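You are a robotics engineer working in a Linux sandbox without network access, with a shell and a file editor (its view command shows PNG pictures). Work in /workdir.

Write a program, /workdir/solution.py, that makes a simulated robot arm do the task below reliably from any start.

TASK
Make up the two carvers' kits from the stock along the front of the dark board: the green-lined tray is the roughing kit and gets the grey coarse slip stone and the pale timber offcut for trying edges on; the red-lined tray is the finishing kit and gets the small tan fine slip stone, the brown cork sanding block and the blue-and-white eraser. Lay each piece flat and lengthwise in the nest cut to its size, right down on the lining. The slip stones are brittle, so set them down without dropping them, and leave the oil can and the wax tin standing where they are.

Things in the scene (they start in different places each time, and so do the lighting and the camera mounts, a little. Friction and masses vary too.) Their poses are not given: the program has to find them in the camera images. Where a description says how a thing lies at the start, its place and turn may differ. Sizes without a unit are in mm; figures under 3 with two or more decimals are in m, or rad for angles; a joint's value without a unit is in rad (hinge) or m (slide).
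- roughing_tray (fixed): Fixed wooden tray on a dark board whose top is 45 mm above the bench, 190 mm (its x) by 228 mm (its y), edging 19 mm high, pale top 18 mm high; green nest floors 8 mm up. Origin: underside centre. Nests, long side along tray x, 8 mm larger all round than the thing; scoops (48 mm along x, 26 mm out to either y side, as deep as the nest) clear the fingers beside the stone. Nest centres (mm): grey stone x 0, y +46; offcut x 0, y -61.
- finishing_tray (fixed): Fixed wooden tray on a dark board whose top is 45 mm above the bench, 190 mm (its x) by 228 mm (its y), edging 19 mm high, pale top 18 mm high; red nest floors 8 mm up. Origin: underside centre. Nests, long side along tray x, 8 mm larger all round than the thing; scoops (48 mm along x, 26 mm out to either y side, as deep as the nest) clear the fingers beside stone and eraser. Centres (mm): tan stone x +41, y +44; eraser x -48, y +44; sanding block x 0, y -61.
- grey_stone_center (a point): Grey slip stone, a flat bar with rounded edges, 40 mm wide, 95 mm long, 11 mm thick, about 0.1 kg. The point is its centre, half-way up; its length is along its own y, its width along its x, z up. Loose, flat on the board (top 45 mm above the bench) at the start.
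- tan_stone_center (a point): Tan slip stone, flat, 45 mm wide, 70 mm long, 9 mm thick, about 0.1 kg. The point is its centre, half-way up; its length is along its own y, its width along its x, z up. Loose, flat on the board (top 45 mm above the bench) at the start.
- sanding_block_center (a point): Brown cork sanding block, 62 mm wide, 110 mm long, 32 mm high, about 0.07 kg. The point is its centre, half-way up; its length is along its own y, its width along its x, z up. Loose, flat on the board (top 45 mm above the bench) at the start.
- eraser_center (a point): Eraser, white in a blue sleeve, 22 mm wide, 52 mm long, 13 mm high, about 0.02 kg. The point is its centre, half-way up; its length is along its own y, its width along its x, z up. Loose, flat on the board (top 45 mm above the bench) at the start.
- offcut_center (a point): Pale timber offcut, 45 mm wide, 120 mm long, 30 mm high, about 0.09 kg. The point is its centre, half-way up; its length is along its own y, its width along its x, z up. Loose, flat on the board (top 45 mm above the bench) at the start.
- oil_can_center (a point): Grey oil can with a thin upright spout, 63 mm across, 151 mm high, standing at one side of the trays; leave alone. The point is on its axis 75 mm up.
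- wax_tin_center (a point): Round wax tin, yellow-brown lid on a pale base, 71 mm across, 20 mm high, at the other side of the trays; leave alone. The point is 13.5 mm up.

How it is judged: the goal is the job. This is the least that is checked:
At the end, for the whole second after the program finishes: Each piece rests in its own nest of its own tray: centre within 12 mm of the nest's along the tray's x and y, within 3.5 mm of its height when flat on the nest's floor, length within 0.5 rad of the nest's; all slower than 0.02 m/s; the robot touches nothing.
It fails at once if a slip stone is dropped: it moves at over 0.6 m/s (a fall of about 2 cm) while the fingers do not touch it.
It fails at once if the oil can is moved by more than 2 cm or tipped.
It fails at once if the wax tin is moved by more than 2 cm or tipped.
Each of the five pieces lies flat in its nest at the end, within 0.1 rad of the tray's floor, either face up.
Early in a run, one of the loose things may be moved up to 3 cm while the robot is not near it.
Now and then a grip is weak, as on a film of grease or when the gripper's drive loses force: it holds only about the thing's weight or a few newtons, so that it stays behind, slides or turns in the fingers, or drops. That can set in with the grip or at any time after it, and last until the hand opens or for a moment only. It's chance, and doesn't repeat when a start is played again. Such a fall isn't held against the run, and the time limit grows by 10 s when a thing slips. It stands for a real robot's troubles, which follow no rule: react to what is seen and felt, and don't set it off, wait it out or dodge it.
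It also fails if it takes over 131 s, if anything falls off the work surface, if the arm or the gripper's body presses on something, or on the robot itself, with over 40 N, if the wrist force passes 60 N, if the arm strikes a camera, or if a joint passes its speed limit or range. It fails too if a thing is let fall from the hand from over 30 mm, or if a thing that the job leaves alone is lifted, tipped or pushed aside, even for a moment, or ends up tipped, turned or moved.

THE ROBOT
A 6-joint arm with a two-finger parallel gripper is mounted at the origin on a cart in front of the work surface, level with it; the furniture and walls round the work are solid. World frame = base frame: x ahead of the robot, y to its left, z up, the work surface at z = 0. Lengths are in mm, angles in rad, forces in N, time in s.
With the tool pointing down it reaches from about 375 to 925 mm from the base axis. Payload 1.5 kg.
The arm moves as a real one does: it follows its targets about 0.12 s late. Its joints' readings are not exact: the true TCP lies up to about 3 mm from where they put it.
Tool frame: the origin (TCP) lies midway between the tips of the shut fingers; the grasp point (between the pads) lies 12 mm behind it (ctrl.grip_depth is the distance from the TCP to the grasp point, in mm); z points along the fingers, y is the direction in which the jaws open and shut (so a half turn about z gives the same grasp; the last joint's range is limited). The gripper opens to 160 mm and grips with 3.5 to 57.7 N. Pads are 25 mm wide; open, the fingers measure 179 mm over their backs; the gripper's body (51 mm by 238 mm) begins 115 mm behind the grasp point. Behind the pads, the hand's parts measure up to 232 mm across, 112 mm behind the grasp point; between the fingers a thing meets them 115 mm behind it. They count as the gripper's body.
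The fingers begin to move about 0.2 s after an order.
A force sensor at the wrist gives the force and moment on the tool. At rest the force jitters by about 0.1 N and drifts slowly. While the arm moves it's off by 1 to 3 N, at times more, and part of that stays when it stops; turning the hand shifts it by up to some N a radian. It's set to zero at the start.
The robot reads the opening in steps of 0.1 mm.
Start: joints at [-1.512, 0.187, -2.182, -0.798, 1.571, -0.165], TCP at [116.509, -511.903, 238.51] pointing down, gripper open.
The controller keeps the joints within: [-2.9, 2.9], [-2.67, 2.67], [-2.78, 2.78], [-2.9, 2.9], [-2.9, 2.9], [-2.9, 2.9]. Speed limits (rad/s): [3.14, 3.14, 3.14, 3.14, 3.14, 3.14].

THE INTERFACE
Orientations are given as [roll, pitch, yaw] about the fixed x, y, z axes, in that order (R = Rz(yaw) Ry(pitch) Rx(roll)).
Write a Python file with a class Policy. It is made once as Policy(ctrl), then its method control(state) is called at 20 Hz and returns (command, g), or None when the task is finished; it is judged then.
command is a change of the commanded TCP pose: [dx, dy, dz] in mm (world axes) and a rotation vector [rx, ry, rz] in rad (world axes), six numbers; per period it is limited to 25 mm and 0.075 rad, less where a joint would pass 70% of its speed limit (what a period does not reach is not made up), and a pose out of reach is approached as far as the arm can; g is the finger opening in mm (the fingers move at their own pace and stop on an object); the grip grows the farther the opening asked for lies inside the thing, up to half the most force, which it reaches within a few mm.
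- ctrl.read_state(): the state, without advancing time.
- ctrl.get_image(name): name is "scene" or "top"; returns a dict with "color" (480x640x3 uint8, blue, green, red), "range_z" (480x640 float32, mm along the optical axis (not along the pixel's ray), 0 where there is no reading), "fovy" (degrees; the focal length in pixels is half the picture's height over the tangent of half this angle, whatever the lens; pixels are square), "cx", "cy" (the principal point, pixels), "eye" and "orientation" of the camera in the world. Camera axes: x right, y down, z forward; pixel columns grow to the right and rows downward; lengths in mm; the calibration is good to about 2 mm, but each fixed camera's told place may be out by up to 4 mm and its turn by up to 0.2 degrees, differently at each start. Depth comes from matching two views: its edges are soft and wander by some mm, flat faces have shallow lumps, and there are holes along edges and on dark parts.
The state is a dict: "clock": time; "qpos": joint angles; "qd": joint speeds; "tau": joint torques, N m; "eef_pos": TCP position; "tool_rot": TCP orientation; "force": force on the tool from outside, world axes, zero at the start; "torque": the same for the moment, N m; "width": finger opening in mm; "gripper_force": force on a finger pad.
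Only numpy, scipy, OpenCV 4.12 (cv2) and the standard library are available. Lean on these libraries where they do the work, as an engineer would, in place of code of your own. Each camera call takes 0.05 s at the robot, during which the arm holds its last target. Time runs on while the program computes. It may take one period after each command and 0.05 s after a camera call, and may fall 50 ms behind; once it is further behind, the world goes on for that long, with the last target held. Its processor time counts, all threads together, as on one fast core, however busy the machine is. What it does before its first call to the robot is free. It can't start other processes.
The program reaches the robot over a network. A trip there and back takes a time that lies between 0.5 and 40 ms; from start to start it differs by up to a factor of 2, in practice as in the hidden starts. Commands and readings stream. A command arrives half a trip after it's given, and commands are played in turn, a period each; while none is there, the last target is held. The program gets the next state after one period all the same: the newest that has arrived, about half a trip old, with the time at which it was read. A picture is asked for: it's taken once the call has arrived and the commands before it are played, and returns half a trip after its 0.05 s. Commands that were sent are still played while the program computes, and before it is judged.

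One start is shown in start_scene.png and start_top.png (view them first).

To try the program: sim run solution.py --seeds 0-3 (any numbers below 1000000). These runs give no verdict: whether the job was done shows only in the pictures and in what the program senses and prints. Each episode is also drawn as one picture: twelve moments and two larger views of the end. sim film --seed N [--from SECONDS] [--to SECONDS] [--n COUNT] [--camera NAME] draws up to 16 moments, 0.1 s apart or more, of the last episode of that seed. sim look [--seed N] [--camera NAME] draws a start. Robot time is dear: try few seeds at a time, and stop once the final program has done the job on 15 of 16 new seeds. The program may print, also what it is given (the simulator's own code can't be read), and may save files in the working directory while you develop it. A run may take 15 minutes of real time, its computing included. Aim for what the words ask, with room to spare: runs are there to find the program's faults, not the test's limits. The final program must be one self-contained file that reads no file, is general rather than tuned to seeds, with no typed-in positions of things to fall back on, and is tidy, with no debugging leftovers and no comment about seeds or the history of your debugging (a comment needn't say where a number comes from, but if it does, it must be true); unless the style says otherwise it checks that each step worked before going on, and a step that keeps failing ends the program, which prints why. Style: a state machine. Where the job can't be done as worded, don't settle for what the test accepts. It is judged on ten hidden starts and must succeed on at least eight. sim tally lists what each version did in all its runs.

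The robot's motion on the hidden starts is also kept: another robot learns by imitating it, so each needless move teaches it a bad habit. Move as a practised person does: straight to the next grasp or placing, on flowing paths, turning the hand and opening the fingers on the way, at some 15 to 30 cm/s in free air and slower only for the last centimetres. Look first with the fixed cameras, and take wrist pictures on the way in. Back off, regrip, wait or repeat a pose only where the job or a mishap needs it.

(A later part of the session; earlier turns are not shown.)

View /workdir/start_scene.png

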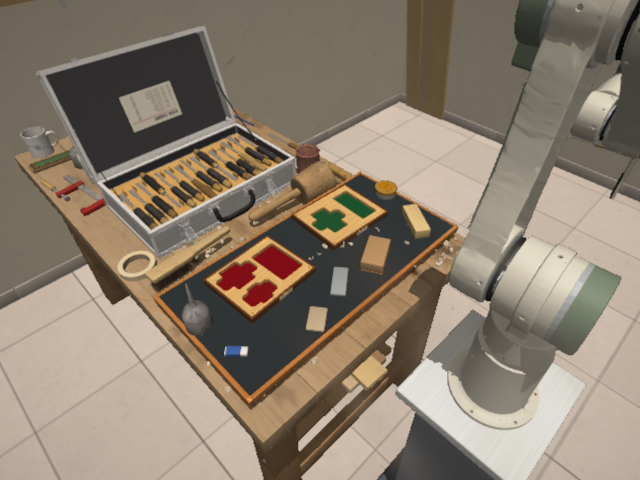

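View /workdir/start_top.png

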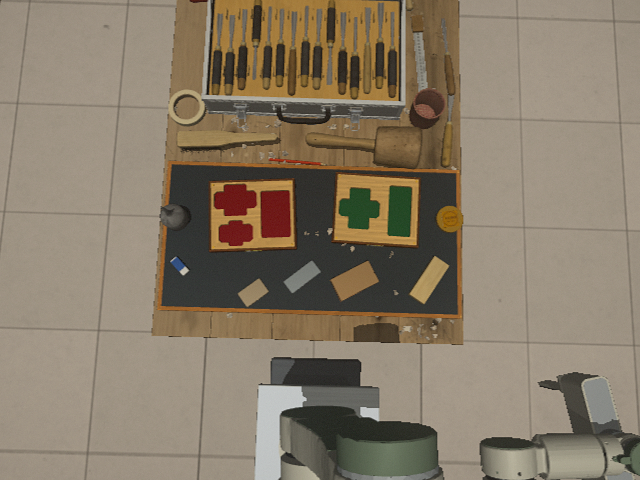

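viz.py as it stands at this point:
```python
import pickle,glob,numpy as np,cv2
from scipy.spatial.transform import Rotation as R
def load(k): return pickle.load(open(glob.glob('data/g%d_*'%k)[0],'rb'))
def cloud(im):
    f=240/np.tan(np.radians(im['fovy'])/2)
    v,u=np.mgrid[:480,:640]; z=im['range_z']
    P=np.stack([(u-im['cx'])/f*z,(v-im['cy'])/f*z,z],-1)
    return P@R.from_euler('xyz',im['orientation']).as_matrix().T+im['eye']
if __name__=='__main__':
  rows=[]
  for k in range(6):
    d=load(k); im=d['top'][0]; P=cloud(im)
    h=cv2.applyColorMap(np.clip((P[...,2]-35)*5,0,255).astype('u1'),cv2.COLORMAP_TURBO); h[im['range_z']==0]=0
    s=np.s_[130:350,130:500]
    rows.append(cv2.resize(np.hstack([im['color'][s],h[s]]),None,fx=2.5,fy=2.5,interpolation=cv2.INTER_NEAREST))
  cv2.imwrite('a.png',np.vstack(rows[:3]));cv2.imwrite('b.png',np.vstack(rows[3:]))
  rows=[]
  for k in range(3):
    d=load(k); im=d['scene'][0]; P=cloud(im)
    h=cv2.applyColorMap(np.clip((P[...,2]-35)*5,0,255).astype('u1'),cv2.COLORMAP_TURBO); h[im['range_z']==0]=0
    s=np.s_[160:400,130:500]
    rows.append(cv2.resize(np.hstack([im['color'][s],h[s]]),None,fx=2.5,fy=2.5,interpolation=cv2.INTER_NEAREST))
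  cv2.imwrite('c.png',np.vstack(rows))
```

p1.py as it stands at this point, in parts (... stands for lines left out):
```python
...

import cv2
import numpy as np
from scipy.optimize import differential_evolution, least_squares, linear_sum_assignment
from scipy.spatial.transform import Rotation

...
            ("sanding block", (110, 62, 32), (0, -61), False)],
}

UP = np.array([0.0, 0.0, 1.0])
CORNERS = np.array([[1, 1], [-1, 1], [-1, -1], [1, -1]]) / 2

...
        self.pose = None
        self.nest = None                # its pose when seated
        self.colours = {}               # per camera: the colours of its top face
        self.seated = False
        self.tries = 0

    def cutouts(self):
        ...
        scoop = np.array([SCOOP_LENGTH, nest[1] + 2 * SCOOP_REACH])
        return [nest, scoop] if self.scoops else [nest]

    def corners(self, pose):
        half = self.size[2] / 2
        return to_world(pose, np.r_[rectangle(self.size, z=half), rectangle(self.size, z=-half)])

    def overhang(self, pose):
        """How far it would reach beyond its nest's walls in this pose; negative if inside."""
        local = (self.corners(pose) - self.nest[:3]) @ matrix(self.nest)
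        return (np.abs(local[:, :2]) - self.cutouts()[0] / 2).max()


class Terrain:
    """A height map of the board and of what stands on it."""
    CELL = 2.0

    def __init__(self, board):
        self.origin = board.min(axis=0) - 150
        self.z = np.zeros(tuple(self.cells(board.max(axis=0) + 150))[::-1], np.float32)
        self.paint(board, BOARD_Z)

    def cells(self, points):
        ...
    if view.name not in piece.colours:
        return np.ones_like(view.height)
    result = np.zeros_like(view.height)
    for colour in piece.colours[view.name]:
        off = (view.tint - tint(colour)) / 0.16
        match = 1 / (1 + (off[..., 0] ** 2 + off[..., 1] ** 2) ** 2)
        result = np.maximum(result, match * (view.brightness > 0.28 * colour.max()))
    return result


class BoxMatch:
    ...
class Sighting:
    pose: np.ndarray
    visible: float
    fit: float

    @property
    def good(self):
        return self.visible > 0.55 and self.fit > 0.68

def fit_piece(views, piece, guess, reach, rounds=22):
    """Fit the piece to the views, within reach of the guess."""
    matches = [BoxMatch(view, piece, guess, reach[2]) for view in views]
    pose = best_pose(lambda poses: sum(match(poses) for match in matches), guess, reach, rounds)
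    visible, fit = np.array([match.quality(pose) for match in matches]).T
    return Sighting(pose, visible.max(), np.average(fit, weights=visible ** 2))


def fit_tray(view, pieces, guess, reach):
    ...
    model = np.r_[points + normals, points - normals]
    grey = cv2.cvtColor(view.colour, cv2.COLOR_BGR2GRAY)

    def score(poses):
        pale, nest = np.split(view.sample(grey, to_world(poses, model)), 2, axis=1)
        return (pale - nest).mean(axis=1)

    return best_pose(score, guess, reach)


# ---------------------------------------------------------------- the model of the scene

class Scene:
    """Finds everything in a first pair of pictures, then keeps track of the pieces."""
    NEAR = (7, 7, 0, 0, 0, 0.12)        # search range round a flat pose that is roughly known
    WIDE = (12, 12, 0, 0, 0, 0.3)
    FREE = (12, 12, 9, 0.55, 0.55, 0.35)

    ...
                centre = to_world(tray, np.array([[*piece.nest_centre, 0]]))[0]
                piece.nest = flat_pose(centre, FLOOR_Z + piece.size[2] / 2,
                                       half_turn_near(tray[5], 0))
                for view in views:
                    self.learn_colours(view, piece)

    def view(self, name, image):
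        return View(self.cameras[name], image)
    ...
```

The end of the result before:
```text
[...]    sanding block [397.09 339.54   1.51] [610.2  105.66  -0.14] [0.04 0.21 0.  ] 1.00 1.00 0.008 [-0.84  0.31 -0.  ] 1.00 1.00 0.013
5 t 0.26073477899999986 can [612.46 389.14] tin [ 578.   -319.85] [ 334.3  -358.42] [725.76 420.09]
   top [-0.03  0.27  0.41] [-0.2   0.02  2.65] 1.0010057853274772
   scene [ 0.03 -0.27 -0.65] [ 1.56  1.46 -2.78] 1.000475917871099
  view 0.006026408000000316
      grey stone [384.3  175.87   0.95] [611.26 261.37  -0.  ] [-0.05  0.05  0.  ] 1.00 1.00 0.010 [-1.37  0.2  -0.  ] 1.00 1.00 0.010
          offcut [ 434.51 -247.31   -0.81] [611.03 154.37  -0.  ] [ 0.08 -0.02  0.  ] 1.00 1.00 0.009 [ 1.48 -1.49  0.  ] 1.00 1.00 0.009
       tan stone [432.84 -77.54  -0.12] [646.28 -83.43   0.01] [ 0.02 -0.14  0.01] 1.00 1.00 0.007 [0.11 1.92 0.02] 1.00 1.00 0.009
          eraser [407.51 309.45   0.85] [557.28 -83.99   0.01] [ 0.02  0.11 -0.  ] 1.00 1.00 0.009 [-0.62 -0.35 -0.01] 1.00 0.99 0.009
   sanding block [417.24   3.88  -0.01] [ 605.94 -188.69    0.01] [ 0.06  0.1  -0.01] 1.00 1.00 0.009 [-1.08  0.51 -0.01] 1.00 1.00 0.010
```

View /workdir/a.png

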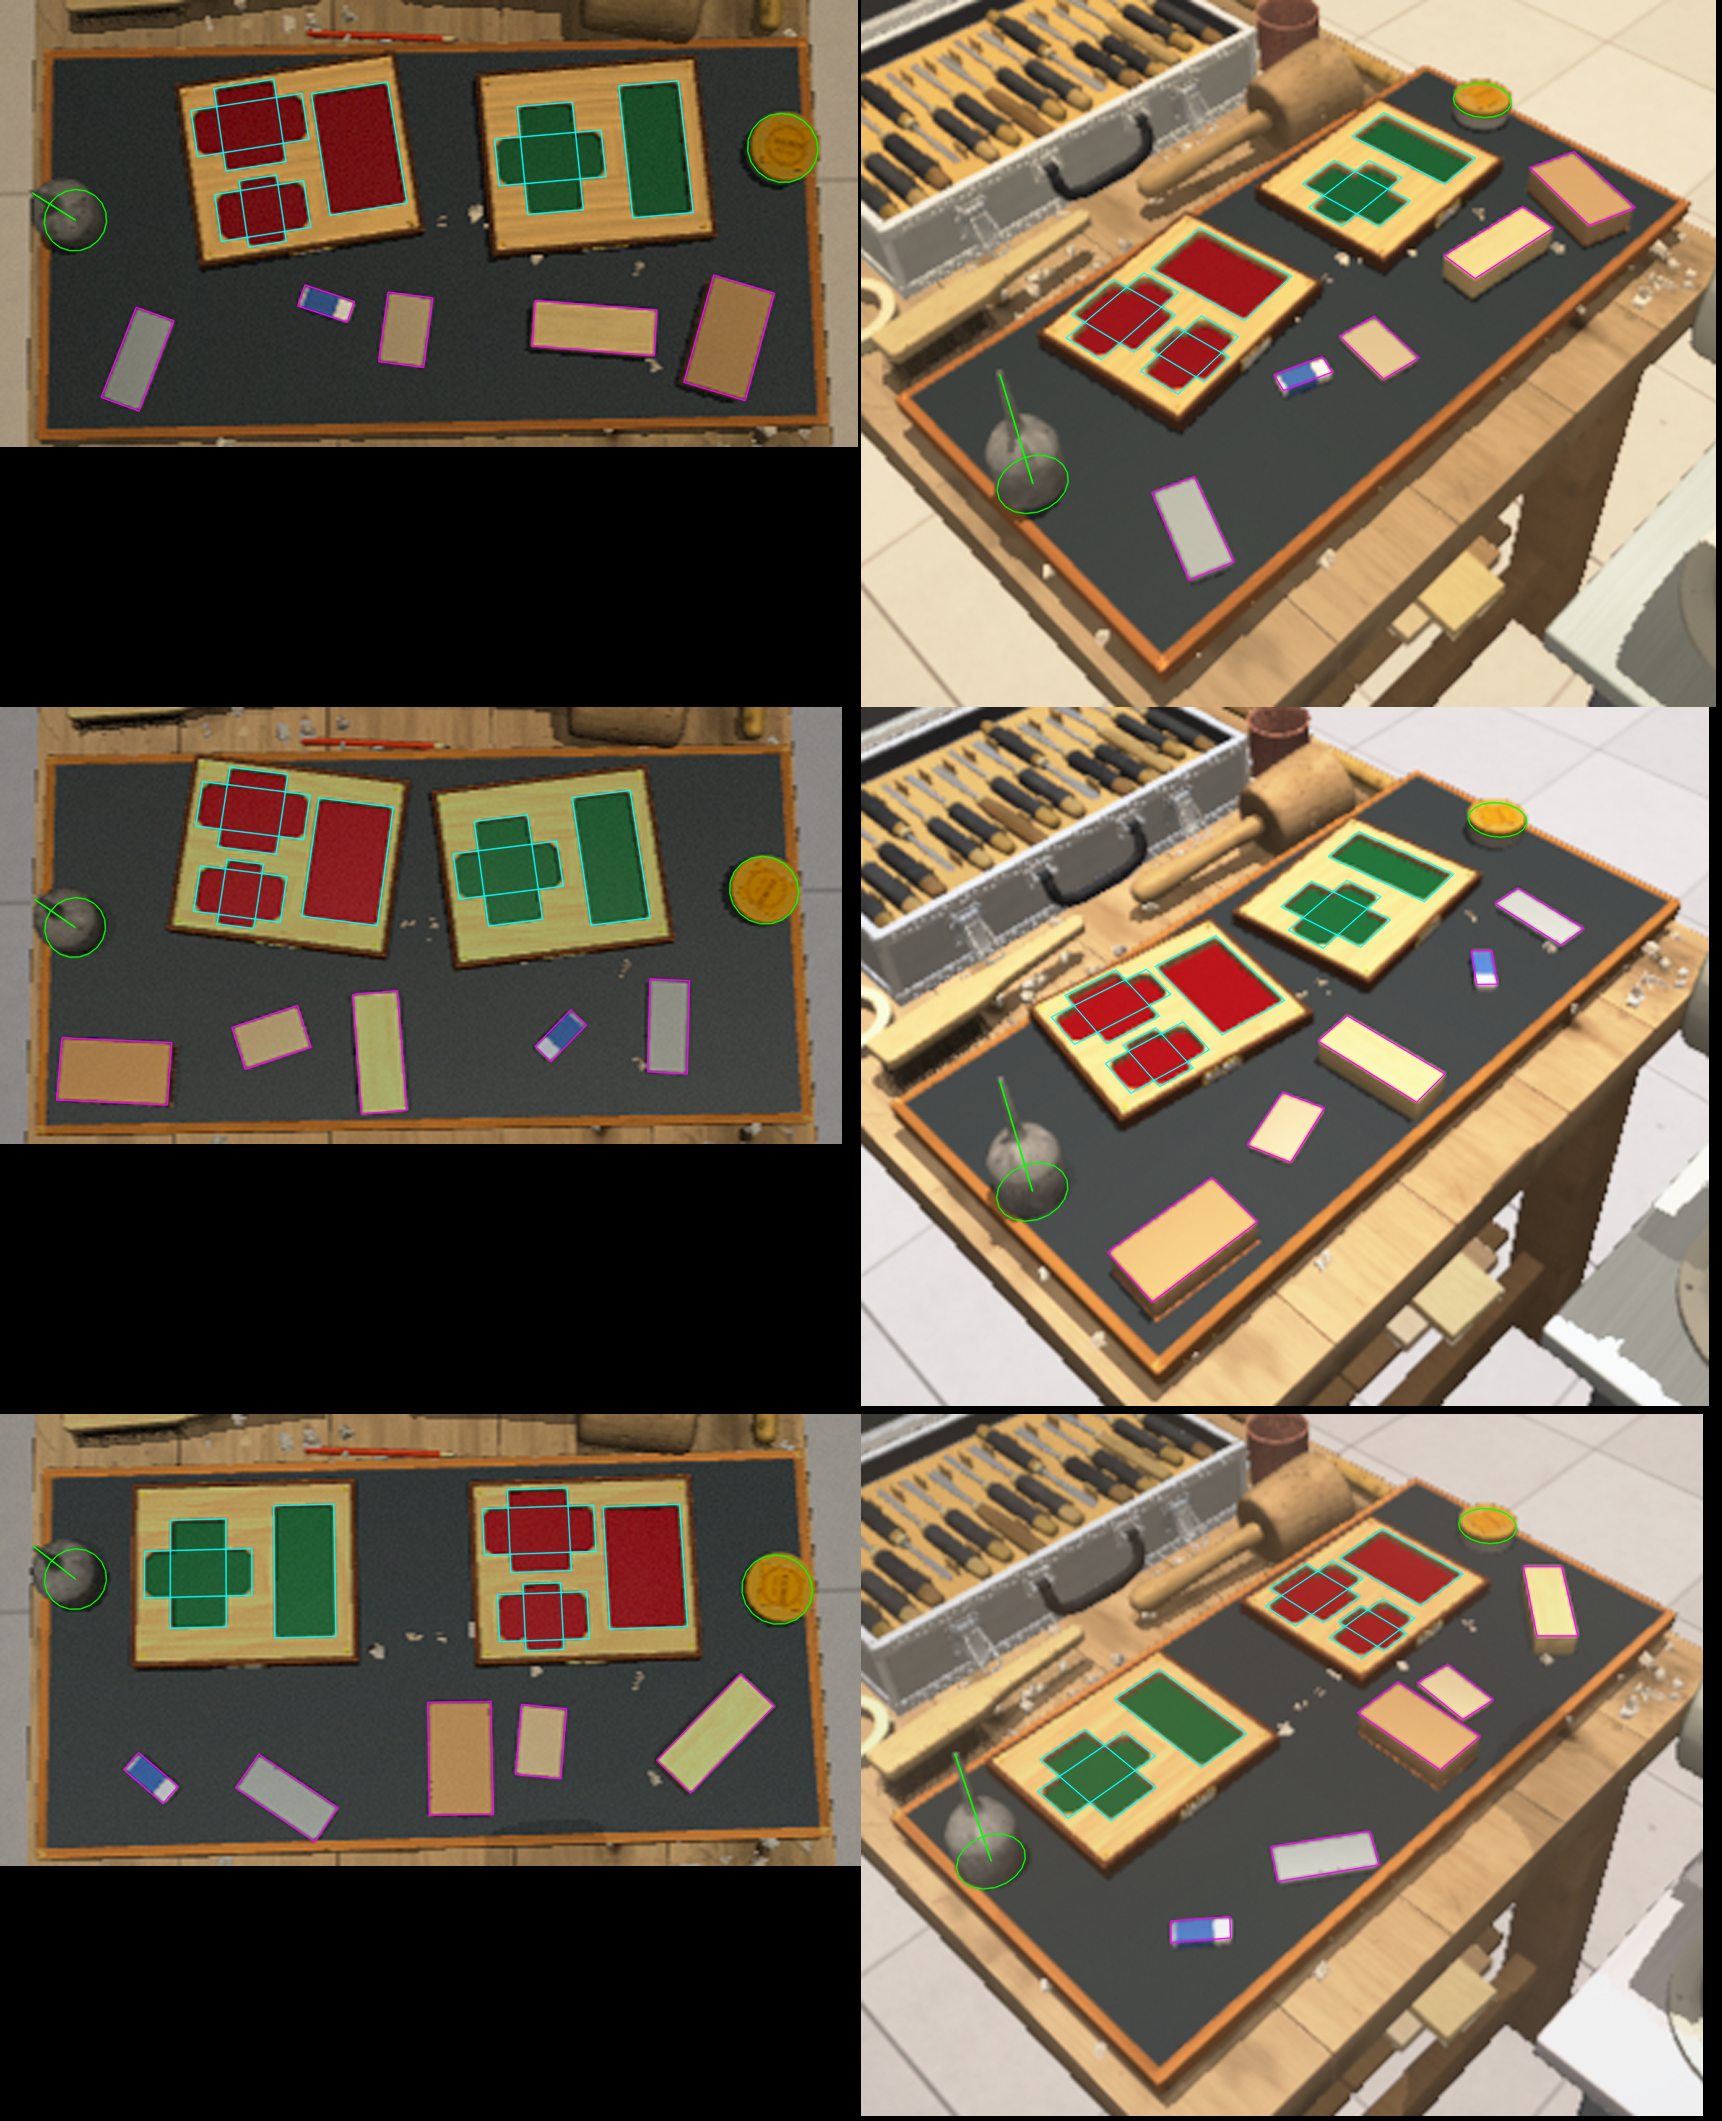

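```bash
cd /workdir; python3 - <<'E'
s=open('p1.py').read()
s=s.replace("from scipy.optimize import differential_evolution, least_squares, linear_sum_assignment",
"from scipy.ndimage import distance_transform_edt\nfrom scipy.optimize import differential_evolution, least_squares, linear_sum_assignment, linprog")
s=s.replace('''UP = np.array''','''# The robot, from the task's description.
PERIOD = 0.05
START_TCP = (116.509, -511.903, 238.51)     # the commanded pose at the start, pointing down
MIN_REACH = 380.0
PAD_WIDTH, FINGER_THICKNESS = 25.0, 9.5
BODY_SIZE, BODY_HEIGHT = (51.0, 238.0), 123.0

# How the job is done.
TRAVEL_SPEED, TURN_SPEED, RISE_SPEED, DESCENT_SPEED, CREEP_SPEED = 280.0, 1.2, 220.0, 160.0, 10.0
HEADROOM = 18.0         # between the hand or its load and whatever it passes over
SQUEEZE = 2.0           # how far inside a piece the fingers are sent while carrying it
RELEASE_GAP = 5.0       # between each finger and the piece after letting go
TOUCH_FORCE, PRESS_FORCE, BUMP_FORCE = 3.0, 12.0, 14.0
MAX_TRIES = 6           # per piece

UP = np.array''',1)
s=s.replace('''        self.seated = False
''','''        self.seated = False             # it was felt or seen to be down in its nest
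        self.confirmed = False          # it was seen there
        self.lost = False               # it is not where it was last seen
''')
s=s.replace('''    def corners(self, pose):''','''    @property
    def on_side(self):
        return self.size[2] > self.size[1]

    def corners(self, pose):''')
s=s.replace('''    def overhang(self, pose):
        """How far it would reach beyond its nest's walls in this pose; negative if inside."""
        local = (self.corners(pose) - self.nest[:3]) @ matrix(self.nest)
        return (np.abs(local[:, :2]) - self.cutouts()[0] / 2).max()
''','''    def overhang(self, pose):
        """How far it reaches beyond its nest's walls in this pose; negative if inside."""
        local = (self.corners(pose) - self.nest[:3]) @ matrix(self.nest)
        return (np.abs(local[:, :2]) - self.cutouts()[0] / 2).max()

    def seen_at(self, pose):
        """Note a pose, taking the end for its front that needs least turning to the nest."""
        if np.cos(pose[5] - self.nest[5]) < 0:
            pose = np.r_[pose[:3], -pose[3:5], half_turn_near(pose[5], self.nest[5])]
        self.pose, self.lost = pose, False
        self.seated = self.confirmed = bool(
            not self.on_side and self.overhang(pose) < 1.0 and abs(pose[2] - self.nest[2]) < 2.5
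            and np.abs(pose[3:5]).max() < 0.05)
''')
s=s.replace('''                for view in views:
                    self.learn_colours(view, piece)
''','''                piece.seen_at(piece.pose)
                for view in views:
                    self.learn_colours(view, piece)
''')
s=s.replace('''    for colour in piece.colours[view.name]:
        off = (view.tint - tint(colour)) / 0.16
        match = 1 / (1 + (off[..., 0] ** 2 + off[..., 1] ** 2) ** 2)
        result = np.maximum(result, match * (view.brightness > 0.28 * colour.max()))
    return result
''','''    for colour in np.concatenate(list(piece.colours.values())):
        blue, red = tint(colour)
        off = ((view.tint[..., 0] - blue) ** 2 + (view.tint[..., 1] - red) ** 2) / 0.16 ** 2
        result = np.maximum(result, 1 / (1 + off * off))
    return result * (view.brightness > 0.28 * min(map(max, piece.colours[view.name])))
''')
s=s.replace('''    fit: float

    @property''','''    fit: float
    score: float = 0.0

    @property''')
s=s.replace('''    pose = best_pose(lambda poses: sum(match(poses) for match in matches), guess, reach, rounds)
    visible, fit = np.array([match.quality(pose) for match in matches]).T
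    return Sighting(pose, visible.max(), np.average(fit, weights=visible ** 2))
''','''
    def score(poses):
        return np.mean([match(poses) for match in matches], axis=0)

    pose = best_pose(score, guess, reach, rounds) if any(reach) else guess
    visible, fit = np.array([match.quality(pose) for match in matches]).T
    return Sighting(pose, visible.max(), np.average(fit, weights=visible ** 2), score(pose[None])[0])
''')
s=s.replace('''    NEAR = (7, 7, 0, 0, 0, 0.12)        # search range round a flat pose that is roughly known
''','''    # Search ranges round a guessed pose.
    EXACT = (0, 0, 0, 0, 0, 0)
    NEAR = (7, 7, 0, 0, 0, 0.12)
''')
s+='''
    def check(self, views, piece, closely=False):
        """Is the piece where it was? Follow it if it has shifted; mark it lost if it is gone."""
        there = fit_piece(views, piece, piece.pose, self.EXACT)
        if there.visible <= 0.55 or (there.fit > 0.85 and not closely):
            return there.good
        near = fit_piece(views, piece, piece.pose, self.NEAR)
        shift = np.abs(piece.corners(near.pose) - piece.corners(piece.pose)).max()
        if near.good and shift < 3.5:
            return True
        if self.search(views, piece, thorough=False):
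            return True
        piece.lost = True
        return False

    def search(self, views, piece, thorough=True):
        """Look for the piece all over the board; if thorough, also tilted or on its side."""
        terrain = self.terrain_round(piece)
        guesses = [guess for view in views for guess in self.blobs(view, piece)]
        sizes = [piece.flat_size]
        if thorough and piece.flat_size[2] > piece.flat_size[1] / 2:
            sizes.append(piece.flat_size[[0, 2, 1]])
        before, found = piece.size, []
        for (centre, top, yaw), piece.size in product(guesses, sizes):
            pose = flat_pose(centre, top - piece.size[2] / 2, yaw)
            if thorough:
                free = fit_piece(views, piece, pose, self.FREE, rounds=50)
                found.append((free.score - 0.06, free, piece.size))
                pose = free.pose
            resting = fit_piece(views, piece, self.settle(terrain, piece, pose),
                                self.NEAR if thorough else self.WIDE)
            found.append((resting.score, resting, piece.size))
        found = [entry for entry in found if entry[1].good]
        if not found:
            piece.size = before
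            return False
        _, best, piece.size = max(found, key=lambda entry: entry[0])
        piece.seen_at(best.pose)
        return True

    def blobs(self, view, piece):
        """Centre, top height and yaw of the likeliest unexplained things of the piece's colour."""
        above = view.height - self.terrain_round(piece, grow=3).at(view.points)
        inside = np.all((view.points[..., :2] > self.board.min(axis=0))
                        & (view.points[..., :2] < self.board.max(axis=0)), axis=-1)
        mask = opened(inside & (above > 3.5) & (above < 75) & (likeness(view, piece) > 0.4), 3)
        mask = cv2.morphologyEx(mask.astype(np.uint8), cv2.MORPH_CLOSE, np.ones((3, 3)))
        _, labels, stats, _ = cv2.connectedComponentsWithStats(mask)
        areas = stats[1:, cv2.CC_STAT_AREA]
        for label in np.argsort(-areas)[:2]:
            if areas[label] > max(40, 0.4 * areas.max()):
                blob = labels == 1 + label
                blob &= view.height > np.percentile(view.height[blob], 70) - 12
                top = np.median(view.height[blob])
                centre, _, yaw = bounding_box(view.on_plane(view.rays[blob], top)[:, :2])
                yield centre, top, yaw

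    @staticmethod
    def settle(terrain, piece, pose):
        """The height and tilt at which the piece would rest on the terrain in this place."""
        length, width, height = piece.size
        underside = to_world(pose, grid(np.linspace(-1, 1, 15) * (length / 2 - 2),
                                        np.linspace(-1, 1, 9) * (width / 2 - 2), -height / 2))
        plane = np.c_[np.ones(len(underside)), underside[:, :2] - underside[:, :2].mean(axis=0)]
        z, *slope = linprog([1, 0, 0], A_ub=-plane, b_ub=-terrain.at(underside),
                            bounds=[(0, None), (-0.8, 0.8), (-0.8, 0.8)]).x
        normal = np.r_[-np.array(slope), 1] / np.hypot(1, np.hypot(*slope))
        along = np.array([np.cos(pose[5]), np.sin(pose[5]), 0])
        along[2] = along[:2] @ slope
        along /= np.linalg.norm(along)
        return pose_of(np.r_[pose[:2], z + height / 2 * normal[2]],
                       np.c_[along, np.cross(normal, along), normal])


# ---------------------------------------------------------------- grasps

def finger_tips(inner, outer, margin=0.0):
    """Points that cover the fingertips for all openings from inner to outer, in the hand's frame."""
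    ys = np.linspace(inner / 2, outer / 2 + FINGER_THICKNESS + margin, 5)
    return grid(np.linspace(-1, 1, 5) * (PAD_WIDTH / 2 + margin), np.r_[-ys, ys], 0)


BODY = grid(np.linspace(-0.5, 0.5, 4) * BODY_SIZE[0], np.linspace(-0.5, 0.5, 15) * BODY_SIZE[1],
            BODY_HEIGHT)


@dataclass
class Grasp:
    hand: np.ndarray        # the hand's pose at the piece
    target: np.ndarray      # where the piece is to go: its nest, or a spot to regrip it on
    width: float
    opening: float
    touch: bool             # the fingertips go right down to what the piece lies on
    cost: float


def free_spot(terrain, piece):
    """The nearest place on the bare board with room to lay the piece down and grip it again."""
    room = distance_transform_edt(terrain.z == BOARD_Z) * terrain.CELL
    xy = terrain.origin + terrain.CELL * np.dstack(np.indices(room.shape)[::-1])
    room[np.linalg.norm(xy, axis=-1) < MIN_REACH + 20] = 0
    roomy = xy[room >= min(room.max(), piece.size[0] / 2 + 25)]
    return roomy[np.argmin(np.linalg.norm(roomy - piece.pose[:2], axis=1))]


def grasp_options(terrain, piece):
    """Lists of (cost, target, turn, tilt), the better list first."""
    if not piece.on_side:
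        yield [(40 * abs(tilt), piece.nest, 0.0, tilt) for tilt in (0, 0.15, -0.15, 0.3, -0.3)]
    spot = flat_pose(free_spot(terrain, piece), BOARD_Z + piece.flat_size[2] / 2, piece.pose[5])
    endwise = half_turn_near(piece.pose[5] + np.pi / 2, piece.nest[5]) - piece.pose[5]
    if piece.on_side:       # hold it by its ends and roll it flat
        yield [(100, spot + [0, 0, 0, 2 * tilt * np.sign(endwise), 0, 0], endwise, tilt)
               for tilt in (np.pi / 4, -np.pi / 4)]
    else:
        yield [(100 + 40 * abs(tilt), spot, turn, tilt)
               for turn, tilt in product((0.0, endwise), (0, 0.3, -0.3))]


def plan_grasp(scene, piece):
    """The plainest grasp that leaves the hand clear both at the piece and at its target."""
    terrain = scene.terrain_round(piece)
    for options in grasp_options(terrain, piece):
        best = None
        trials = [(cost + 0.6 * abs(shift) + 2 * (13 - gap), *option, shift, gap)
                  for (cost, *option), shift, gap
                  in product(options, (0, 6, -6, 14, -14, 24, -24), (13, 9, 6, 3.5))]
        for trial in sorted(trials, key=lambda trial: trial[0]):
            if best and best.cost <= trial[0]:
                break
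            grasp = try_grasp(terrain, piece, *trial)
            if grasp and (not best or grasp.cost < best.cost):
                best = grasp
        if best:
            return best
    return None


def try_grasp(terrain, piece, cost, target, turn, tilt, shift, gap):
    """The grasp turned and tilted from the piece's axes and shifted along the pads, if it fits."""
    length, width = piece.size[:2] if turn == 0 else piece.size[1::-1]
    height = piece.size[2]
    if abs(shift) > length / 2 - 10:
        return None
    bite = height - 1 if piece.on_side else min(height - 1, 14)
    axes = matrix(flat_pose((0, 0), 0, turn) + [0, 0, 0, 0, tilt, 0])
    back = (height / 2 - bite + PAD_WIDTH / 2 * abs(np.sin(tilt))) / np.cos(tilt)
    position = shift * np.array([np.cos(turn), np.sin(turn), 0]) + back * axes[:, 2]

    def lift_needed(pose, gap, margin):
        tips = finger_tips(width + 5, width + 2 * gap, margin) @ axes.T
        points = to_world(pose, np.r_[tips, BODY @ axes.T] + position)
        return (terrain.at(points) + 1 - points[:, 2]).max() / (matrix(pose) @ axes)[2, 2]

    at_piece = lift_needed(piece.pose, gap, min(0.5 * gap, 5))
    lift = max(0, at_piece, lift_needed(target, RELEASE_GAP, 3))
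    if bite - lift * np.cos(tilt) < (4 if height < 20 else 7):
        return None
    hand = pose_of(to_world(piece.pose, (position + lift * axes[:, 2])[None])[0],
                   matrix(piece.pose) @ axes)
    return Grasp(hand, target, width, width + 2 * gap, lift - at_piece < 1.5, cost + 4 * lift)


# ---------------------------------------------------------------- motion

class Stroke:
    """A smooth change of pose: the speed rises, holds and falls again."""

    def __init__(self, change, duration, ramp, start=0.0):
        self.change, self.duration, self.start = np.asarray(change, float), duration, start
        self.times = np.linspace(0, duration, 80)
        edge = np.minimum(self.times, duration - self.times) / min(ramp, duration / 2)
        speed = 1 - np.cos(np.pi * np.minimum(edge, 1))
        self.shares = np.r_[0, np.cumsum(speed[1:] + speed[:-1])]
        self.shares /= self.shares[-1]

    @classmethod
    def at_speed(cls, change, speed, ramp):
        full = max(np.linalg.norm(change[:3]) / speed, np.linalg.norm(change[3:]) / TURN_SPEED)
        duration = full + ramp if full > ramp else 2 * np.sqrt(full * ramp)
        return cls(change, max(duration, 2 * PERIOD), ramp)

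    @property
    def end(self):
        return self.start + self.duration

    def share(self, time):
        return np.interp(time - self.start, self.times, self.shares)

    def time_of(self, share):
        """How long after its start the given share of the change is made."""
        return np.interp(share, self.shares, self.times)


def vertical(dz):
    return np.array([0, 0, dz, 0, 0, 0], float)


class Arm:
    """Plays overlapping strokes. Poses are in the cameras' world unless said otherwise."""

    def __init__(self, state):
        self.sent = flat_pose(START_TCP, START_TCP[2], state["tool_rot"][2])
        self.base = self.sent.copy()
        self.strokes = []
        self.time = 0.0
        self.offset = np.zeros(6)           # the hand's place as seen and felt, less its reading
        self.doubt = np.eye(2) * 3.0 ** 2   # covariance of that offset's x and y

    def measured(self, state):
        axes = Rotation.from_euler("xyz", state["tool_rot"]).as_matrix() * [1, -1, -1]
        return pose_of(state["eef_pos"], axes) + self.offset

    def planned(self, time):
        return self.base + self.offset + sum(s.change * s.share(time) for s in self.strokes)

    @property
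    def goal(self):
        return self.planned(np.inf)

    @property
    def end(self):
        return max([stroke.end for stroke in self.strokes], default=self.time)

    def add(self, stroke, start):
        stroke.start = start
        self.strokes.append(stroke)
        return stroke

    def halt(self, z=None):
        """Drop the plan: hold the height, or go to z at once, and coast to a stop sideways."""
        here = self.planned(self.time)
        velocity = (here - self.planned(self.time - PERIOD)) / PERIOD
        velocity[2] = 0
        self.base, self.strokes = here - self.offset, []
        if z is not None:
            self.base[2] = z - self.offset[2]
        if np.any(velocity):
            braking = 0.25
            coast = self.add(Stroke(velocity * braking, 2 * braking, braking), self.time - braking)
            self.base -= coast.change / 2

    def believe(self, state):
        """Take the measured pose for the commanded one, after the arm failed to follow."""
        self.sent = self.measured(state) - self.offset
        self.base, self.strokes = self.sent.copy(), []

    def learn_offset(self, direction, error):
        """A held piece was seen this far from the hand's middle, along the given direction."""
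        gain = self.doubt @ direction / (direction @ self.doubt @ direction + 1.2 ** 2)
        self.offset[:2] += gain * error
        self.doubt += 0.5 ** 2 * np.eye(2) - np.outer(gain, direction @ self.doubt)

    def command(self):
        self.time += PERIOD
        step = self.planned(self.time) - self.offset - self.sent
        step /= max(1, np.linalg.norm(step[:3]) / 20, np.linalg.norm(step[3:]) / 0.07)
        turn = Rotation.from_matrix(matrix(self.sent + step) @ matrix(self.sent).T).as_rotvec()
        self.sent = self.sent + step
        return np.r_[step[:3], turn]

    def travel(self, goal, terrain, shape, short=0.0):
        """Rise, cross and descend in one curve that keeps the shape's points clear of the terrain.

        The descent ends short of the goal by the given height. Returns the crossing and descent.
        """
        start = self.goal
        change = (goal - start) * [1, 1, 0, 1, 1, 1]
        shares = np.unique(np.r_[np.linspace(0, 1, 25), np.geomspace(0.004, 0.04, 4),
                                 1 - np.geomspace(0.004, 0.04, 4)])
        cross = Stroke.at_speed(change, TRAVEL_SPEED, 0.35)
        times = cross.time_of(shares)
        sideways = np.r_[-change[1], change[0], 0, 0, 0, 0] / max(np.linalg.norm(change[:2]), 1)
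        routes = []
        for bulge in (0, 45, -45, 90, -90):
            out = Stroke(bulge * sideways, cross.duration / 2, cross.duration)
            swing = out.share(times) - out.share(times - out.duration)
            poses = start + np.outer(shares, change) + np.outer(swing, out.change)
            heights = self.safe_heights(poses, terrain, shape)
            cramped = max(0, MIN_REACH - np.linalg.norm(poses[:, :2], axis=1).min())
            routes.append((heights.max() + 0.5 * abs(bulge) + 3 * cramped, out, heights))
            if routes[0][0] < BOARD_Z + 85:
                break
        _, out, heights = min(routes, key=lambda route: route[0])

        end_z = goal[2] + short
        cruise = max(heights.max() + 4, start[2], end_z)
        rise = Stroke.at_speed(vertical(cruise - start[2]), RISE_SPEED, 0.25)
        descent = Stroke.at_speed(vertical(end_z - cruise), DESCENT_SPEED, 0.45)
        risen = rise.time_of((heights - start[2]) / max(cruise - start[2], 1e-6))
        sunk = descent.time_of((cruise - heights) / max(cruise - end_z, 1e-6))
        self.add(rise, self.time)
        self.add(cross, self.time + max(0, (risen - times).max()))
        self.add(out, cross.start)
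        self.add(Stroke(-out.change, out.duration, cross.duration), out.end)
        self.add(descent, max(cross.start + (times - sunk).max(), rise.end - 0.1))
        return cross, descent

    @staticmethod
    def safe_heights(poses, terrain, shape):
        """The least height of the hand at each pose; the headroom fades close to either end."""
        points = to_world(poses, shape)
        touching = (terrain.at(points) - points[..., 2]).max(axis=1) + poses[:, 2]
        from_ends = np.minimum(*(np.linalg.norm(points - points[end], axis=-1).max(axis=1)
                                 for end in (0, -1)))
        heights = touching + np.minimum(HEADROOM, 5 * from_ends)
        return np.where(from_ends > 1, heights, 0)


# ---------------------------------------------------------------- the state machine

class Policy:
    """Each state is a generator that yields once a period and returns the next state.

    survey -> choose -> reach -> grip -> carry -> set_down -> release -> choose ... -> inspect
    A piece that is missed, slips or is not where it should be leads to search, then to choose.
    """

    def __init__(self, ctrl):
        self.ctrl = ctrl
        self.state = ctrl.read_state()
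        self.arm = Arm(self.state)
        self.opening = self.state["width"]
        self.scene = None
        self.piece = None           # the piece being worked on
        self.grasp = None
        self.in_hand = None         # its pose in the hand's frame while it is held
        self.held_width = None
        self.free_force = np.zeros(3)
        self.machine = self.run()

    def control(self, state):
        self.state = state
        try:
            next(self.machine)
        except StopIteration:
            return None
        return self.arm.command(), self.opening

    def run(self):
        current = self.survey
        try:
            while current:
                current = yield from current()
        except GiveUp as reason:
            self.report(f"giving up: {reason}")

    # ---- states

    def survey(self):
        """Find the trays, the pieces and the things to leave alone."""
        for _ in range(3):
            try:
                self.scene = Scene({name: self.ctrl.get_image(name) for name in ("top", "scene")})
                return self.choose
            except GiveUp as reason:
                trouble = reason
                yield from self.wait(0.3)
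        raise trouble

    def choose(self):
        """Take the nearest piece next, leaving hemmed-in ones until their neighbours are gone."""
        yield from ()
        if any(piece.lost for piece in self.scene.pieces):
            return self.search
        waiting = [piece for piece in self.scene.pieces if not piece.seated]
        if not waiting:
            return self.inspect
        plans = [(piece, plan_grasp(self.scene, piece)) for piece in waiting]
        plans = [(piece, grasp) for piece, grasp in plans if grasp]
        if not plans:
            raise GiveUp(f"there is no room for the fingers at the {waiting[0].name}")
        self.piece, self.grasp = min(plans, key=lambda plan: (
            np.linalg.norm((plan[1].hand - self.arm.goal)[:2]) + 12 * plan[1].cost))
        self.piece.tries += 1
        if self.piece.tries > MAX_TRIES:
            raise GiveUp(f"the {self.piece.name} is not in its nest after {MAX_TRIES} tries")
        return self.reach

    def reach(self):
        """Bring the open fingers down round the piece, checking on the way that nothing moved."""
        arm, grasp, scene = self.arm, self.grasp, self.scene
        widths = sorted([self.opening if arm.goal[2] < 200 else grasp.opening, grasp.opening])
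        cross, descent = arm.travel(grasp.hand, scene.terrain(scene.pieces, grow=2),
                                    np.r_[finger_tips(*widths), BODY], short=5.0 * grasp.touch)
        creep = self.creep_after(descent, 14) if grasp.touch else None
        looked = False
        while arm.time < arm.end + 0.15 * (not creep):
            if arm.time >= min(cross.start + 0.15, descent.start):
                self.opening = grasp.opening
            to_go = (1 - cross.share(arm.time)) * np.linalg.norm(cross.change[:2])
            if not looked and (to_go < 60 or arm.time >= descent.end - 0.65):
                looked = True
                if self.anything_moved():
                    arm.halt()
                    return self.choose
            low = creep and arm.time > creep.start
            if self.pushed(TOUCH_FORCE if low else BUMP_FORCE):
                return (yield from self.fingertips_landed(expected=low))
            yield
        return self.grip

    def fingertips_landed(self, expected):
        """Lift the tips just off what they touched, or back off if they met something too soon."""
        arm = self.arm
        z = self.hand()[2]
        early = z - (self.grasp.hand[2] - 1)
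        if not expected or early > 4.5:
            self.report(f"the fingers met something on the way to the {self.piece.name}")
            arm.halt(z + 8)
            self.piece.lost = True
            yield
            return self.search
        arm.halt(z + 0.8)
        if abs(self.piece.pose[2] - self.piece.size[2] / 2 - BOARD_Z) < 0.5:
            arm.offset[2] -= early
        return self.grip

    def grip(self):
        """Close the fingers, check the width, and see how the piece sits between them."""
        arm, piece, grasp = self.arm, self.piece, self.grasp
        if np.linalg.norm((self.hand() - arm.goal)[:2]) > 6:
            self.report(f"the hand did not arrive at the {piece.name}")
            arm.believe(self.state)
            return self.choose
        self.opening = grasp.width - 6
        widths = [self.state["width"]]
        while len(widths) < 30 and (widths[-1] > widths[0] - 1 or widths[-2] - widths[-1] > 0.3):
            yield
            widths.append(self.state["width"])
        if abs(widths[-1] - grasp.width) > 3.5:
            self.report(f"the fingers closed to {widths[-1]:.1f} mm on the {piece.name}")
            return self.drop_and_search
        self.held_width = widths[-1]
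        self.opening = self.held_width - SQUEEZE
        yield
        sighting = self.sight_held(piece.pose)
        centre = sighting.pose[:3] if sighting else piece.pose[:3]
        hand = self.hand()
        self.in_hand = pose_of((centre - hand[:3]) @ matrix(hand) * [1, 0, 1],
                               matrix(grasp.hand).T @ matrix(piece.pose))
        return self.carry

    def carry(self):
        """Carry the piece low to its target and down until it touches."""
        arm, piece = self.arm, self.piece
        length, width, height = piece.size
        load = np.concatenate([grid(np.linspace(-0.5, 0.5, 7) * length,
                                    np.linspace(-0.5, 0.5, 4) * width, z * height)
                               for z in (-0.5, 0.5)])
        shape = np.r_[to_world(self.in_hand, load), BODY,
                      finger_tips(self.held_width, self.held_width)]
        _, descent = arm.travel(self.placing_pose(), self.scene.terrain_round(piece, grow=2),
                                shape, short=4.0)
        creep = self.creep_after(descent, 12)
        while arm.time < arm.end:
            if self.slipped():
                return self.drop_and_search
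            if self.pushed(TOUCH_FORCE if arm.time > creep.start else 2 * TOUCH_FORCE):
                if arm.time > descent.start:
                    break
                if self.pushed(BUMP_FORCE):
                    self.report(f"the {piece.name} caught on something")
                    return (yield from self.try_again_from_above())
            yield
        arm.halt(self.hand()[2])
        return self.set_down

    def set_down(self):
        """If the piece touched too soon, see why: move it over its nest, or press it level."""
        arm, piece = self.arm, self.piece
        early = self.hand()[2] - self.placing_pose()[2]
        if early < 2.5:
            return self.release
        self.report(f"the {piece.name} touched {early:.0f} mm early")
        yield from self.wait(0.2)
        seen = fit_piece([self.view("scene")], piece, self.held_pose() - vertical(early / 2),
                         (12, 12, 3 + early / 2, 0, 0.6, 0.1), rounds=40)
        error = (seen.pose - self.grasp.target)[:3] * [1, 1, 0]
        aside = np.linalg.norm((self.hand() - self.placing_pose())[:2]) > 4
        if aside or (seen.good and np.abs(error @ matrix(self.grasp.target)).max() > 5):
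            if seen.good:
                self.in_hand[:2] = ((seen.pose - self.hand())[:3] * [1, 1, 0] @ matrix(self.hand()))[:2]
            return (yield from self.try_again_from_above())
        arm.add(Stroke(vertical(-early), early / CREEP_SPEED + 0.1, 0.1), arm.time)
        while arm.time < arm.end + 0.15 and self.force()[2] < PRESS_FORCE:
            if self.slipped():
                return self.drop_and_search
            yield
        arm.halt(self.hand()[2])
        return self.release

    def try_again_from_above(self):
        self.piece.tries += 1
        if self.piece.tries > MAX_TRIES:
            raise GiveUp(f"the {self.piece.name} will not go into its nest")
        self.arm.halt(self.hand()[2])
        self.arm.add(Stroke(vertical(15), 0.3, 0.15), self.arm.time)
        yield from self.wait(0.45)
        return self.carry

    def release(self):
        """Open the fingers a little, and meanwhile see where the piece lies."""
        piece, target = self.piece, self.grasp.target
        self.opening = self.held_width + 2 * RELEASE_GAP
        yield
        down = self.hand()[2] - self.placing_pose()[2] < 2.5
        piece.size = piece.flat_size
        piece.pose = flat_pose(target, target[2], target[5])
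        piece.seated, piece.confirmed = target is piece.nest, False
        sighting = self.sight_held(piece.pose) if down else None
        if sighting:
            piece.seen_at(sighting.pose)
        piece.lost = not down or piece.seated != (target is piece.nest)
        for _ in range(30):
            if self.state["width"] > self.held_width + 1:
                return self.choose
            yield
        raise GiveUp("the fingers do not open")

    def drop_and_search(self):
        """The piece is not properly in the hand: stop and open the fingers."""
        z = self.hand()[2]
        self.arm.halt(max(z + 4, min(self.arm.planned(self.arm.time)[2], z + 20)))
        self.opening = max(self.state["width"], self.grasp.width) + 2 * RELEASE_GAP
        self.piece.lost, self.piece.seated = True, False
        yield from self.wait(0.3)
        return self.search

    def search(self):
        """Look for lost pieces: first from just above, then with the arm out of the way."""
        here = self.arm.goal
        side = -1 if here[1] > self.scene.board[:, 1].mean() else 1
        lookouts = [flat_pose(here, max(here[2], BOARD_Z + 65), here[5])]
        lookouts += [flat_pose((MIN_REACH + 30, here[1] + side * away), BOARD_Z + 170, here[5])
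                     for away in (250, 450)]
        for lookout in lookouts:
            yield from self.move_to(lookout)
            views = [self.view("top"), self.view("scene")]
            for piece in self.scene.pieces:
                if piece.lost:
                    self.scene.search(views, piece)
            for piece in self.scene.pieces:
                if not piece.lost:
                    self.scene.check(views, piece)
            lost = [piece for piece in self.scene.pieces if piece.lost]
            if not lost:
                return self.choose
        raise GiveUp(f"the {lost[0].name} is nowhere to be seen")

    def inspect(self):
        """Lift the hand clear and see that every piece is in its nest."""
        here = self.arm.goal
        yield from self.move_to(flat_pose(here, max(here[2], BOARD_Z + 90), here[5]))
        views = [self.view("top"), self.view("scene")]
        for piece in self.scene.pieces:
            if self.scene.check(views, piece, closely=not piece.confirmed):
                piece.confirmed = piece.seated
            piece.lost |= piece.seated and not piece.confirmed
        if all(piece.seated and not piece.lost for piece in self.scene.pieces):
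            self.report("both kits are made up")
            return None
        return self.choose

    # ---- helpers

    def report(self, text):
        print(f"{self.state['clock']:.1f} s: {text}")

    def wait(self, seconds):
        for _ in range(round(seconds / PERIOD)):
            yield

    def move_to(self, goal):
        terrain = self.scene.terrain(self.scene.pieces, grow=2)
        self.arm.travel(goal, terrain, np.r_[finger_tips(self.opening, self.opening), BODY])
        while self.arm.time < self.arm.end + 0.1:
            yield

    def creep_after(self, descent, depth):
        """Let a descent run on slowly, to feel for contact."""
        return self.arm.add(Stroke(vertical(-depth), depth / CREEP_SPEED + 0.1, 0.1),
                            descent.end - 0.2)

    def view(self, name):
        return self.scene.view(name, self.ctrl.get_image(name))

    def hand(self):
        return self.arm.measured(self.state)

    def held_pose(self):
        hand = self.hand()
        return pose_of(to_world(hand, self.in_hand[None, :3])[0], matrix(hand) @ matrix(self.in_hand))

    def placing_pose(self):
        """The hand's pose that puts the held piece on its target."""
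        target = self.grasp.target
        axes = matrix(target) @ matrix(self.in_hand).T
        return pose_of(target[:3] - axes @ self.in_hand[:3], axes)

    def force(self):
        return self.state["force"] - self.free_force

    def pushed(self, limit):
        """Is something pushing on the hand? The sensor's drift is followed while nothing is."""
        force = self.force()
        if np.linalg.norm(force) < TOUCH_FORCE:
            self.free_force += 0.08 * force
        return force[2] > limit or np.linalg.norm(force) > limit + 6

    def slipped(self):
        gone = self.state["width"] < self.held_width - 0.6 * SQUEEZE
        if gone:
            self.report(f"the {self.piece.name} slipped from the fingers")
        return gone

    def sight_held(self, guess):
        """See the piece between the resting fingers, which also shows where the hand really is."""
        sighting = fit_piece([self.view("scene")], self.piece, guess, (10, 10, 0, 0, 0, 0.08))
        if not sighting.good:
            return None
        hand = self.hand()
        jaw = matrix(hand)[:2, 1]
        error = (sighting.pose - hand)[:2] @ jaw
        if np.abs(guess[3:5]).max() < 0.05 and abs(error) < 10:
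            self.arm.learn_offset(jaw, error)
        return sighting

    def anything_moved(self):
        """Look whether the pieces still to be placed lie where they were."""
        waiting = [piece for piece in self.scene.pieces if not piece.seated]
        before = [piece.pose for piece in waiting]
        views = [self.view("scene")]
        for piece in waiting:
            self.scene.check(views, piece, closely=piece is self.piece)
        moved = [piece for piece, pose in zip(waiting, before) if piece.lost or piece.pose is not pose]
        for piece in moved:
            self.report(f"the {piece.name} has moved")
        return any(np.linalg.norm((piece.pose - self.grasp.hand)[:2]) < 170 for piece in moved)
'''
open('solution.py','w').write(s)
E
cat > dev.py <<'E'
import sys, pickle, time, os, numpy as np
sys.path.insert(0,'/workdir')
import solution as S
class Ctrl:
    def __init__(s,c,o): s.c=c; s.o=o; s.grip_depth=c.grip_depth
    def read_state(s): return s.c.read_state()
    def get_image(s,n):
        im=s.c.get_image(n); s.o.ims.append((len(s.o.log),n,im)); return im
class Policy(S.Policy):
    def __init__(s,c):
        s.log=[]; s.ims=[]; s.ev=[]; s.name='survey'; s.pics=[]
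        super().__init__(Ctrl(c,s))
        of=S.fit_piece
        def fp(views,piece,guess,reach,rounds=22):
            r=of(views,piece,guess,reach,rounds); s.ev.append((len(s.ims),[v.name for v in views],piece.name,piece.size,guess,reach,r.pose,r.visible,r.fit,r.score)); return r
        S.fit_piece=fp
        ol=s.arm.learn_offset
        def lo(d,e): ol(d,e); print('      err %.1f dir %s off %s'%(e,d.round(1),s.arm.offset[:3].round(1)),'vis %.2f fit %.2f'%s.ev[-1][7:9])
        s.arm.learn_offset=lo
    def run(s):
        cur=s.survey
        try:
            while cur:
                s.name=cur.__name__; s.enter()
                cur=yield from cur()
        except S.GiveUp as r: s.report('giving up %s'%r)
    def enter(s):
        t=s.state['clock']; n=s.name
        if n=='reach': print('%.1f reach'%t,s.piece.name,s.grasp.hand.round(2),'cost %.0f open %.0f'%(s.grasp.cost,s.grasp.opening),'' if s.grasp.target is s.piece.nest else 'RESTAGE')
        if n=='carry': print('      held %.1f F %.1f inhand %s offz %.1f'%(s.held_width,s.state['gripper_force'],s.in_hand[:3].round(1),s.arm.offset[2]))
        if n=='set_down': print('      %.1f early %.1f F %.1f'%(t,s.hand()[2]-s.placing_pose()[2],s.state['gripper_force']))
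        if n=='search': print('%.1f search'%t)
        if n=='choose' and s.piece: print('      ->',s.piece.name,'seated',s.piece.seated,s.piece.confirmed,'lost',s.piece.lost,(s.piece.pose-s.piece.nest).round(2))
    def tweak(s,c): return c
    def control(s,st):
        t=time.process_time(); c=super().control(st)
        if c is not None: c=s.tweak(c)
        s.log.append((st,s.name,s.arm.sent.copy(),s.opening,time.process_time()-t))
        if c is None:
            key='%d'%abs(s.ims[0][2]['eye'][0]*100); print('KEY',key)
            pickle.dump((s.log,s.ims,s.ev,{k:(c.fix,c.depth_gain,c.window) for k,c in s.scene.cameras.items()} if s.scene else None),open('/workdir/data/r%s.pkl'%key,'wb'))
        return c
np.set_printoptions(suppress=True,linewidth=200)
E
cat > t4.py <<'E'
from viz import load; from solution import *; import time
np.set_printoptions(precision=2,suppress=True,linewidth=200)
for k in range(6):
    d=load(k); S=Scene({c:d[c][0] for c in('top','scene')})
    for p in S.pieces:
        t=time.process_time(); g=plan_grasp(S,p); t1=time.process_time()
        a=Arm(d['state']); c,de=a.travel(g.hand,S.terrain(S.pieces,2),np.r_[finger_tips(g.opening,g.opening),BODY]); t2=time.process_time()
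        old=p.pose; ok=S.search([S.view('scene',d['scene'][1])],p,False); t3=time.process_time(); e1=p.pose-old
        ok2=S.search([S.view(c,d[c][1]) for c in('top','scene')],p); t4=time.process_time()
        print(k,'%14s'%p.name,g.hand-old,g.opening-g.width,g.touch,'%.1f'%g.cost,'T %.2f %.2f'%(c.end,de.end),ok,e1[[0,1,5]],ok2,p.pose-old,np.diff([t,t1,t2,t3,t4]))
E
python3 t4.py
```

```text
0     grey stone [ 0.   0.  -4.5  0.   0.   0. ] 26.0 True 0.0 T 3.52 3.72 True [-1.33 -0.2   0.  ] True [-0.55 -0.24  0.    0.    0.   -0.01] [0.   0.   0.03 0.12]
0         offcut [0. 0. 1. 0. 0. 0.] 26.0 False 0.0 T 2.70 2.86 True [ 0.16  0.44 -0.  ] True [ 0.06  0.16  0.    0.    0.   -0.  ] [0.   0.   0.02 0.27]
0      tan stone [ 0.   0.  -3.5  0.   0.  -0. ] 26.0 True 0.0 T 2.69 2.88 True [-0.46  0.35 -0.03] True [ 0.    0.17  0.    0.    0.   -0.01] [0.   0.   0.03 0.15]
0         eraser [ 0.   0.  -5.5  0.   0.   0. ] 26.0 True 0.0 T 2.98 3.19 True [-0.23  0.2  -0.05] True [-0.07  0.19  0.    0.    0.   -0.03] [0.   0.   0.04 0.44]
0  sanding block [ 0.  0.  2.  0.  0. -0.] 26.0 False 0.0 T 1.76 1.97 True [ 0.13  1.09 -0.01] True [ 0.13  0.4   0.    0.    0.   -0.  ] [0.   0.   0.03 0.28]
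1     grey stone [ 0.   0.  -4.5  0.   0.  -0. ] 26.0 True 0.0 T 3.00 3.21 True [-0.46  0.14 -0.01] True [-0.1 -0.1  0.   0.   0.  -0. ] [0.   0.   0.02 0.13]
1         offcut [0. 0. 1. 0. 0. 0.] 26.0 False 0.0 T 3.49 3.52 True [-0.63 -1.15 -0.01] True [-0.24 -0.91  0.    0.    0.   -0.  ] [0.   0.   0.02 0.23]
1      tan stone [ 0.   0.  -3.5  0.   0.   0. ] 26.0 True 0.0 T 2.04 2.23 True [-0.4   0.52  0.01] True [0.02 0.11 0.   0.   0.   0.  ] [0.   0.   0.02 0.11]
1         eraser [ 0.   0.  -5.5  0.   0.   0. ] 26.0 True 0.0 T 1.79 1.99 True [-0.58  2.13 -0.03] True [-0.13  0.46  0.    0.    0.   -0.01] [0.   0.   0.05 0.53]
1  sanding block [0. 0. 2. 0. 0. 0.] 26.0 False 0.0 T 2.65 2.82 True [-0.48  0.66  0.01] True [-0.13  0.18  0.    0.    0.   -0.  ] [0.   0.   0.03 0.28]
2     grey stone [ 0.   0.  -4.5  0.   0.   0. ] 26.0 True 0.0 T 2.69 2.90 True [0.31 0.35 0.  ] True [-0.12  0.05  0.    0.    0.    0.  ] [0.   0.   0.02 0.12]
2         offcut [0. 0. 1. 0. 0. 0.] 26.0 False 0.0 T 3.04 3.07 True [-0.14  0.22 -0.  ] True [-0.2   0.11  0.    0.    0.   -0.  ] [0.   0.   0.02 0.26]
2      tan stone [ 0.   0.  -3.5  0.   0.   0. ] 26.0 True 0.0 T 3.60 3.80 True [-1.4   0.32 -0.01] True [-0.33 -0.21  0.    0.    0.   -0.01] [0.   0.   0.03 0.11]
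2         eraser [ 0.   0.  -5.5  0.   0.   0. ] 26.0 True 0.0 T 2.35 2.56 True [ 0.16  0.87 -0.03] True [ 0.26  0.24  0.    0.    0.   -0.03] [0.   0.   0.05 0.5 ]
2  sanding block [0. 0. 2. 0. 0. 0.] 26.0 False 0.0 T 1.85 2.06 True [-0.56  0.07 -0.01] True [0.01 0.01 0.   0.   0.   0.  ] [0.   0.   0.02 0.25]
3     grey stone [ 0.   0.  -4.5  0.   0.   0. ] 26.0 True 0.0 T 2.21 2.40 True [-0.3   0.25  0.02] True [0.15 0.06 0.   0.   0.   0.01] [0.   0.   0.03 0.15]
3         offcut [0. 0. 1. 0. 0. 0.] 26.0 False 0.0 T 1.94 1.96 True [ 0.56  0.77 -0.02] True [ 0.31  0.12  0.    0.    0.   -0.01] [0.   0.   0.03 0.26]
3      tan stone [ 0.   0.  -3.5  0.   0.   0. ] 26.0 True 0.0 T 2.51 2.72 True [ 0.06 -0.12  0.  ] True [-0.09 -0.08  0.    0.    0.   -0.01] [0.   0.   0.02 0.11]
3         eraser [ 0.   0.  -5.5  0.   0.   0. ] 26.0 True 0.0 T 2.94 3.15 True [-0.44  0.35  0.01] True [-0.22  0.11  0.    0.    0.    0.  ] [0.   0.   0.02 0.38]
3  sanding block [0. 0. 2. 0. 0. 0.] 26.0 False 0.0 T 3.50 3.71 True [-0.39 -0.05  0.  ] True [-0.24 -0.14  0.    0.    0.    0.  ] [0.   0.   0.02 0.23]
4     grey stone [ 0.   0.  -4.5  0.   0.  -0. ] 26.0 True 0.0 T 1.90 2.09 True [ 0.01  0.9  -0.01] True [-0.07  0.49  0.    0.    0.   -0.01] [0.   0.   0.02 0.11]
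4         offcut [0. 0. 1. 0. 0. 0.] 26.0 False 0.0 T 2.70 2.93 True [-0.15 -0.55  0.01] True [-0.1  -0.36  0.    0.    0.    0.  ] [0.   0.   0.02 0.25]
4      tan stone [ 0.   0.  -3.5  0.   0.   0. ] 26.0 True 0.0 T 3.08 3.27 True [-0.21  0.46 -0.02] True [-0.29  0.35  0.    0.    0.   -0.01] [0.   0.   0.03 0.12]
4         eraser [ 0.   0.  -5.5  0.   0.   0. ] 26.0 True 0.0 T 2.17 2.36 True [-0.96  0.8  -0.  ] True [-0.45  0.2   0.    0.    0.   -0.01] [0.   0.   0.04 0.54]
4  sanding block [0. 0. 2. 0. 0. 0.] 26.0 False 0.0 T 3.55 3.55 True [-1.03  0.18  0.  ] True [-0.82  0.19  0.    0.    0.    0.  ] [0.   0.   0.03 0.26]
5     grey stone [3.59 5.06 0.67 0.   0.3  0.  ] 26.0 True 21.8 T 3.01 3.20 True [-1.51  0.29 -0.  ] True [-0.49 -0.06  0.    0.    0.   -0.01] [0.01 0.   0.03 0.11]
5         offcut [ 0.  0.  1.  0.  0. -0.] 26.0 False 0.0 T 1.83 2.03 True [ 0.71 -0.98  0.  ] True [-0.01  0.    0.    0.    0.    0.  ] [0.   0.   0.02 0.24]
5      tan stone [ 0.   0.  -3.5  0.   0.   0. ] 18.0 True 8.0 T 2.27 2.47 True [-0.36  1.84  0.03] True [0.06 0.66 0.   0.   0.   0.01] [0.   0.   0.02 0.11]
5         eraser [ 0.   0.  -5.5  0.   0.   0. ] 26.0 True 0.0 T 3.46 3.66 True [-0.87 -0.2   0.01] True [-0.49 -0.16  0.    0.    0.   -0.01] [0.   0.   0.02 0.24]
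5  sanding block [0. 0. 2. 0. 0. 0.] 26.0 False 0.0 T 2.48 2.72 True [-1.08  0.39 -0.01] True [-0.43  0.25  0.    0.    0.   -0.01] [0.   0.   0.03 0.27]
```

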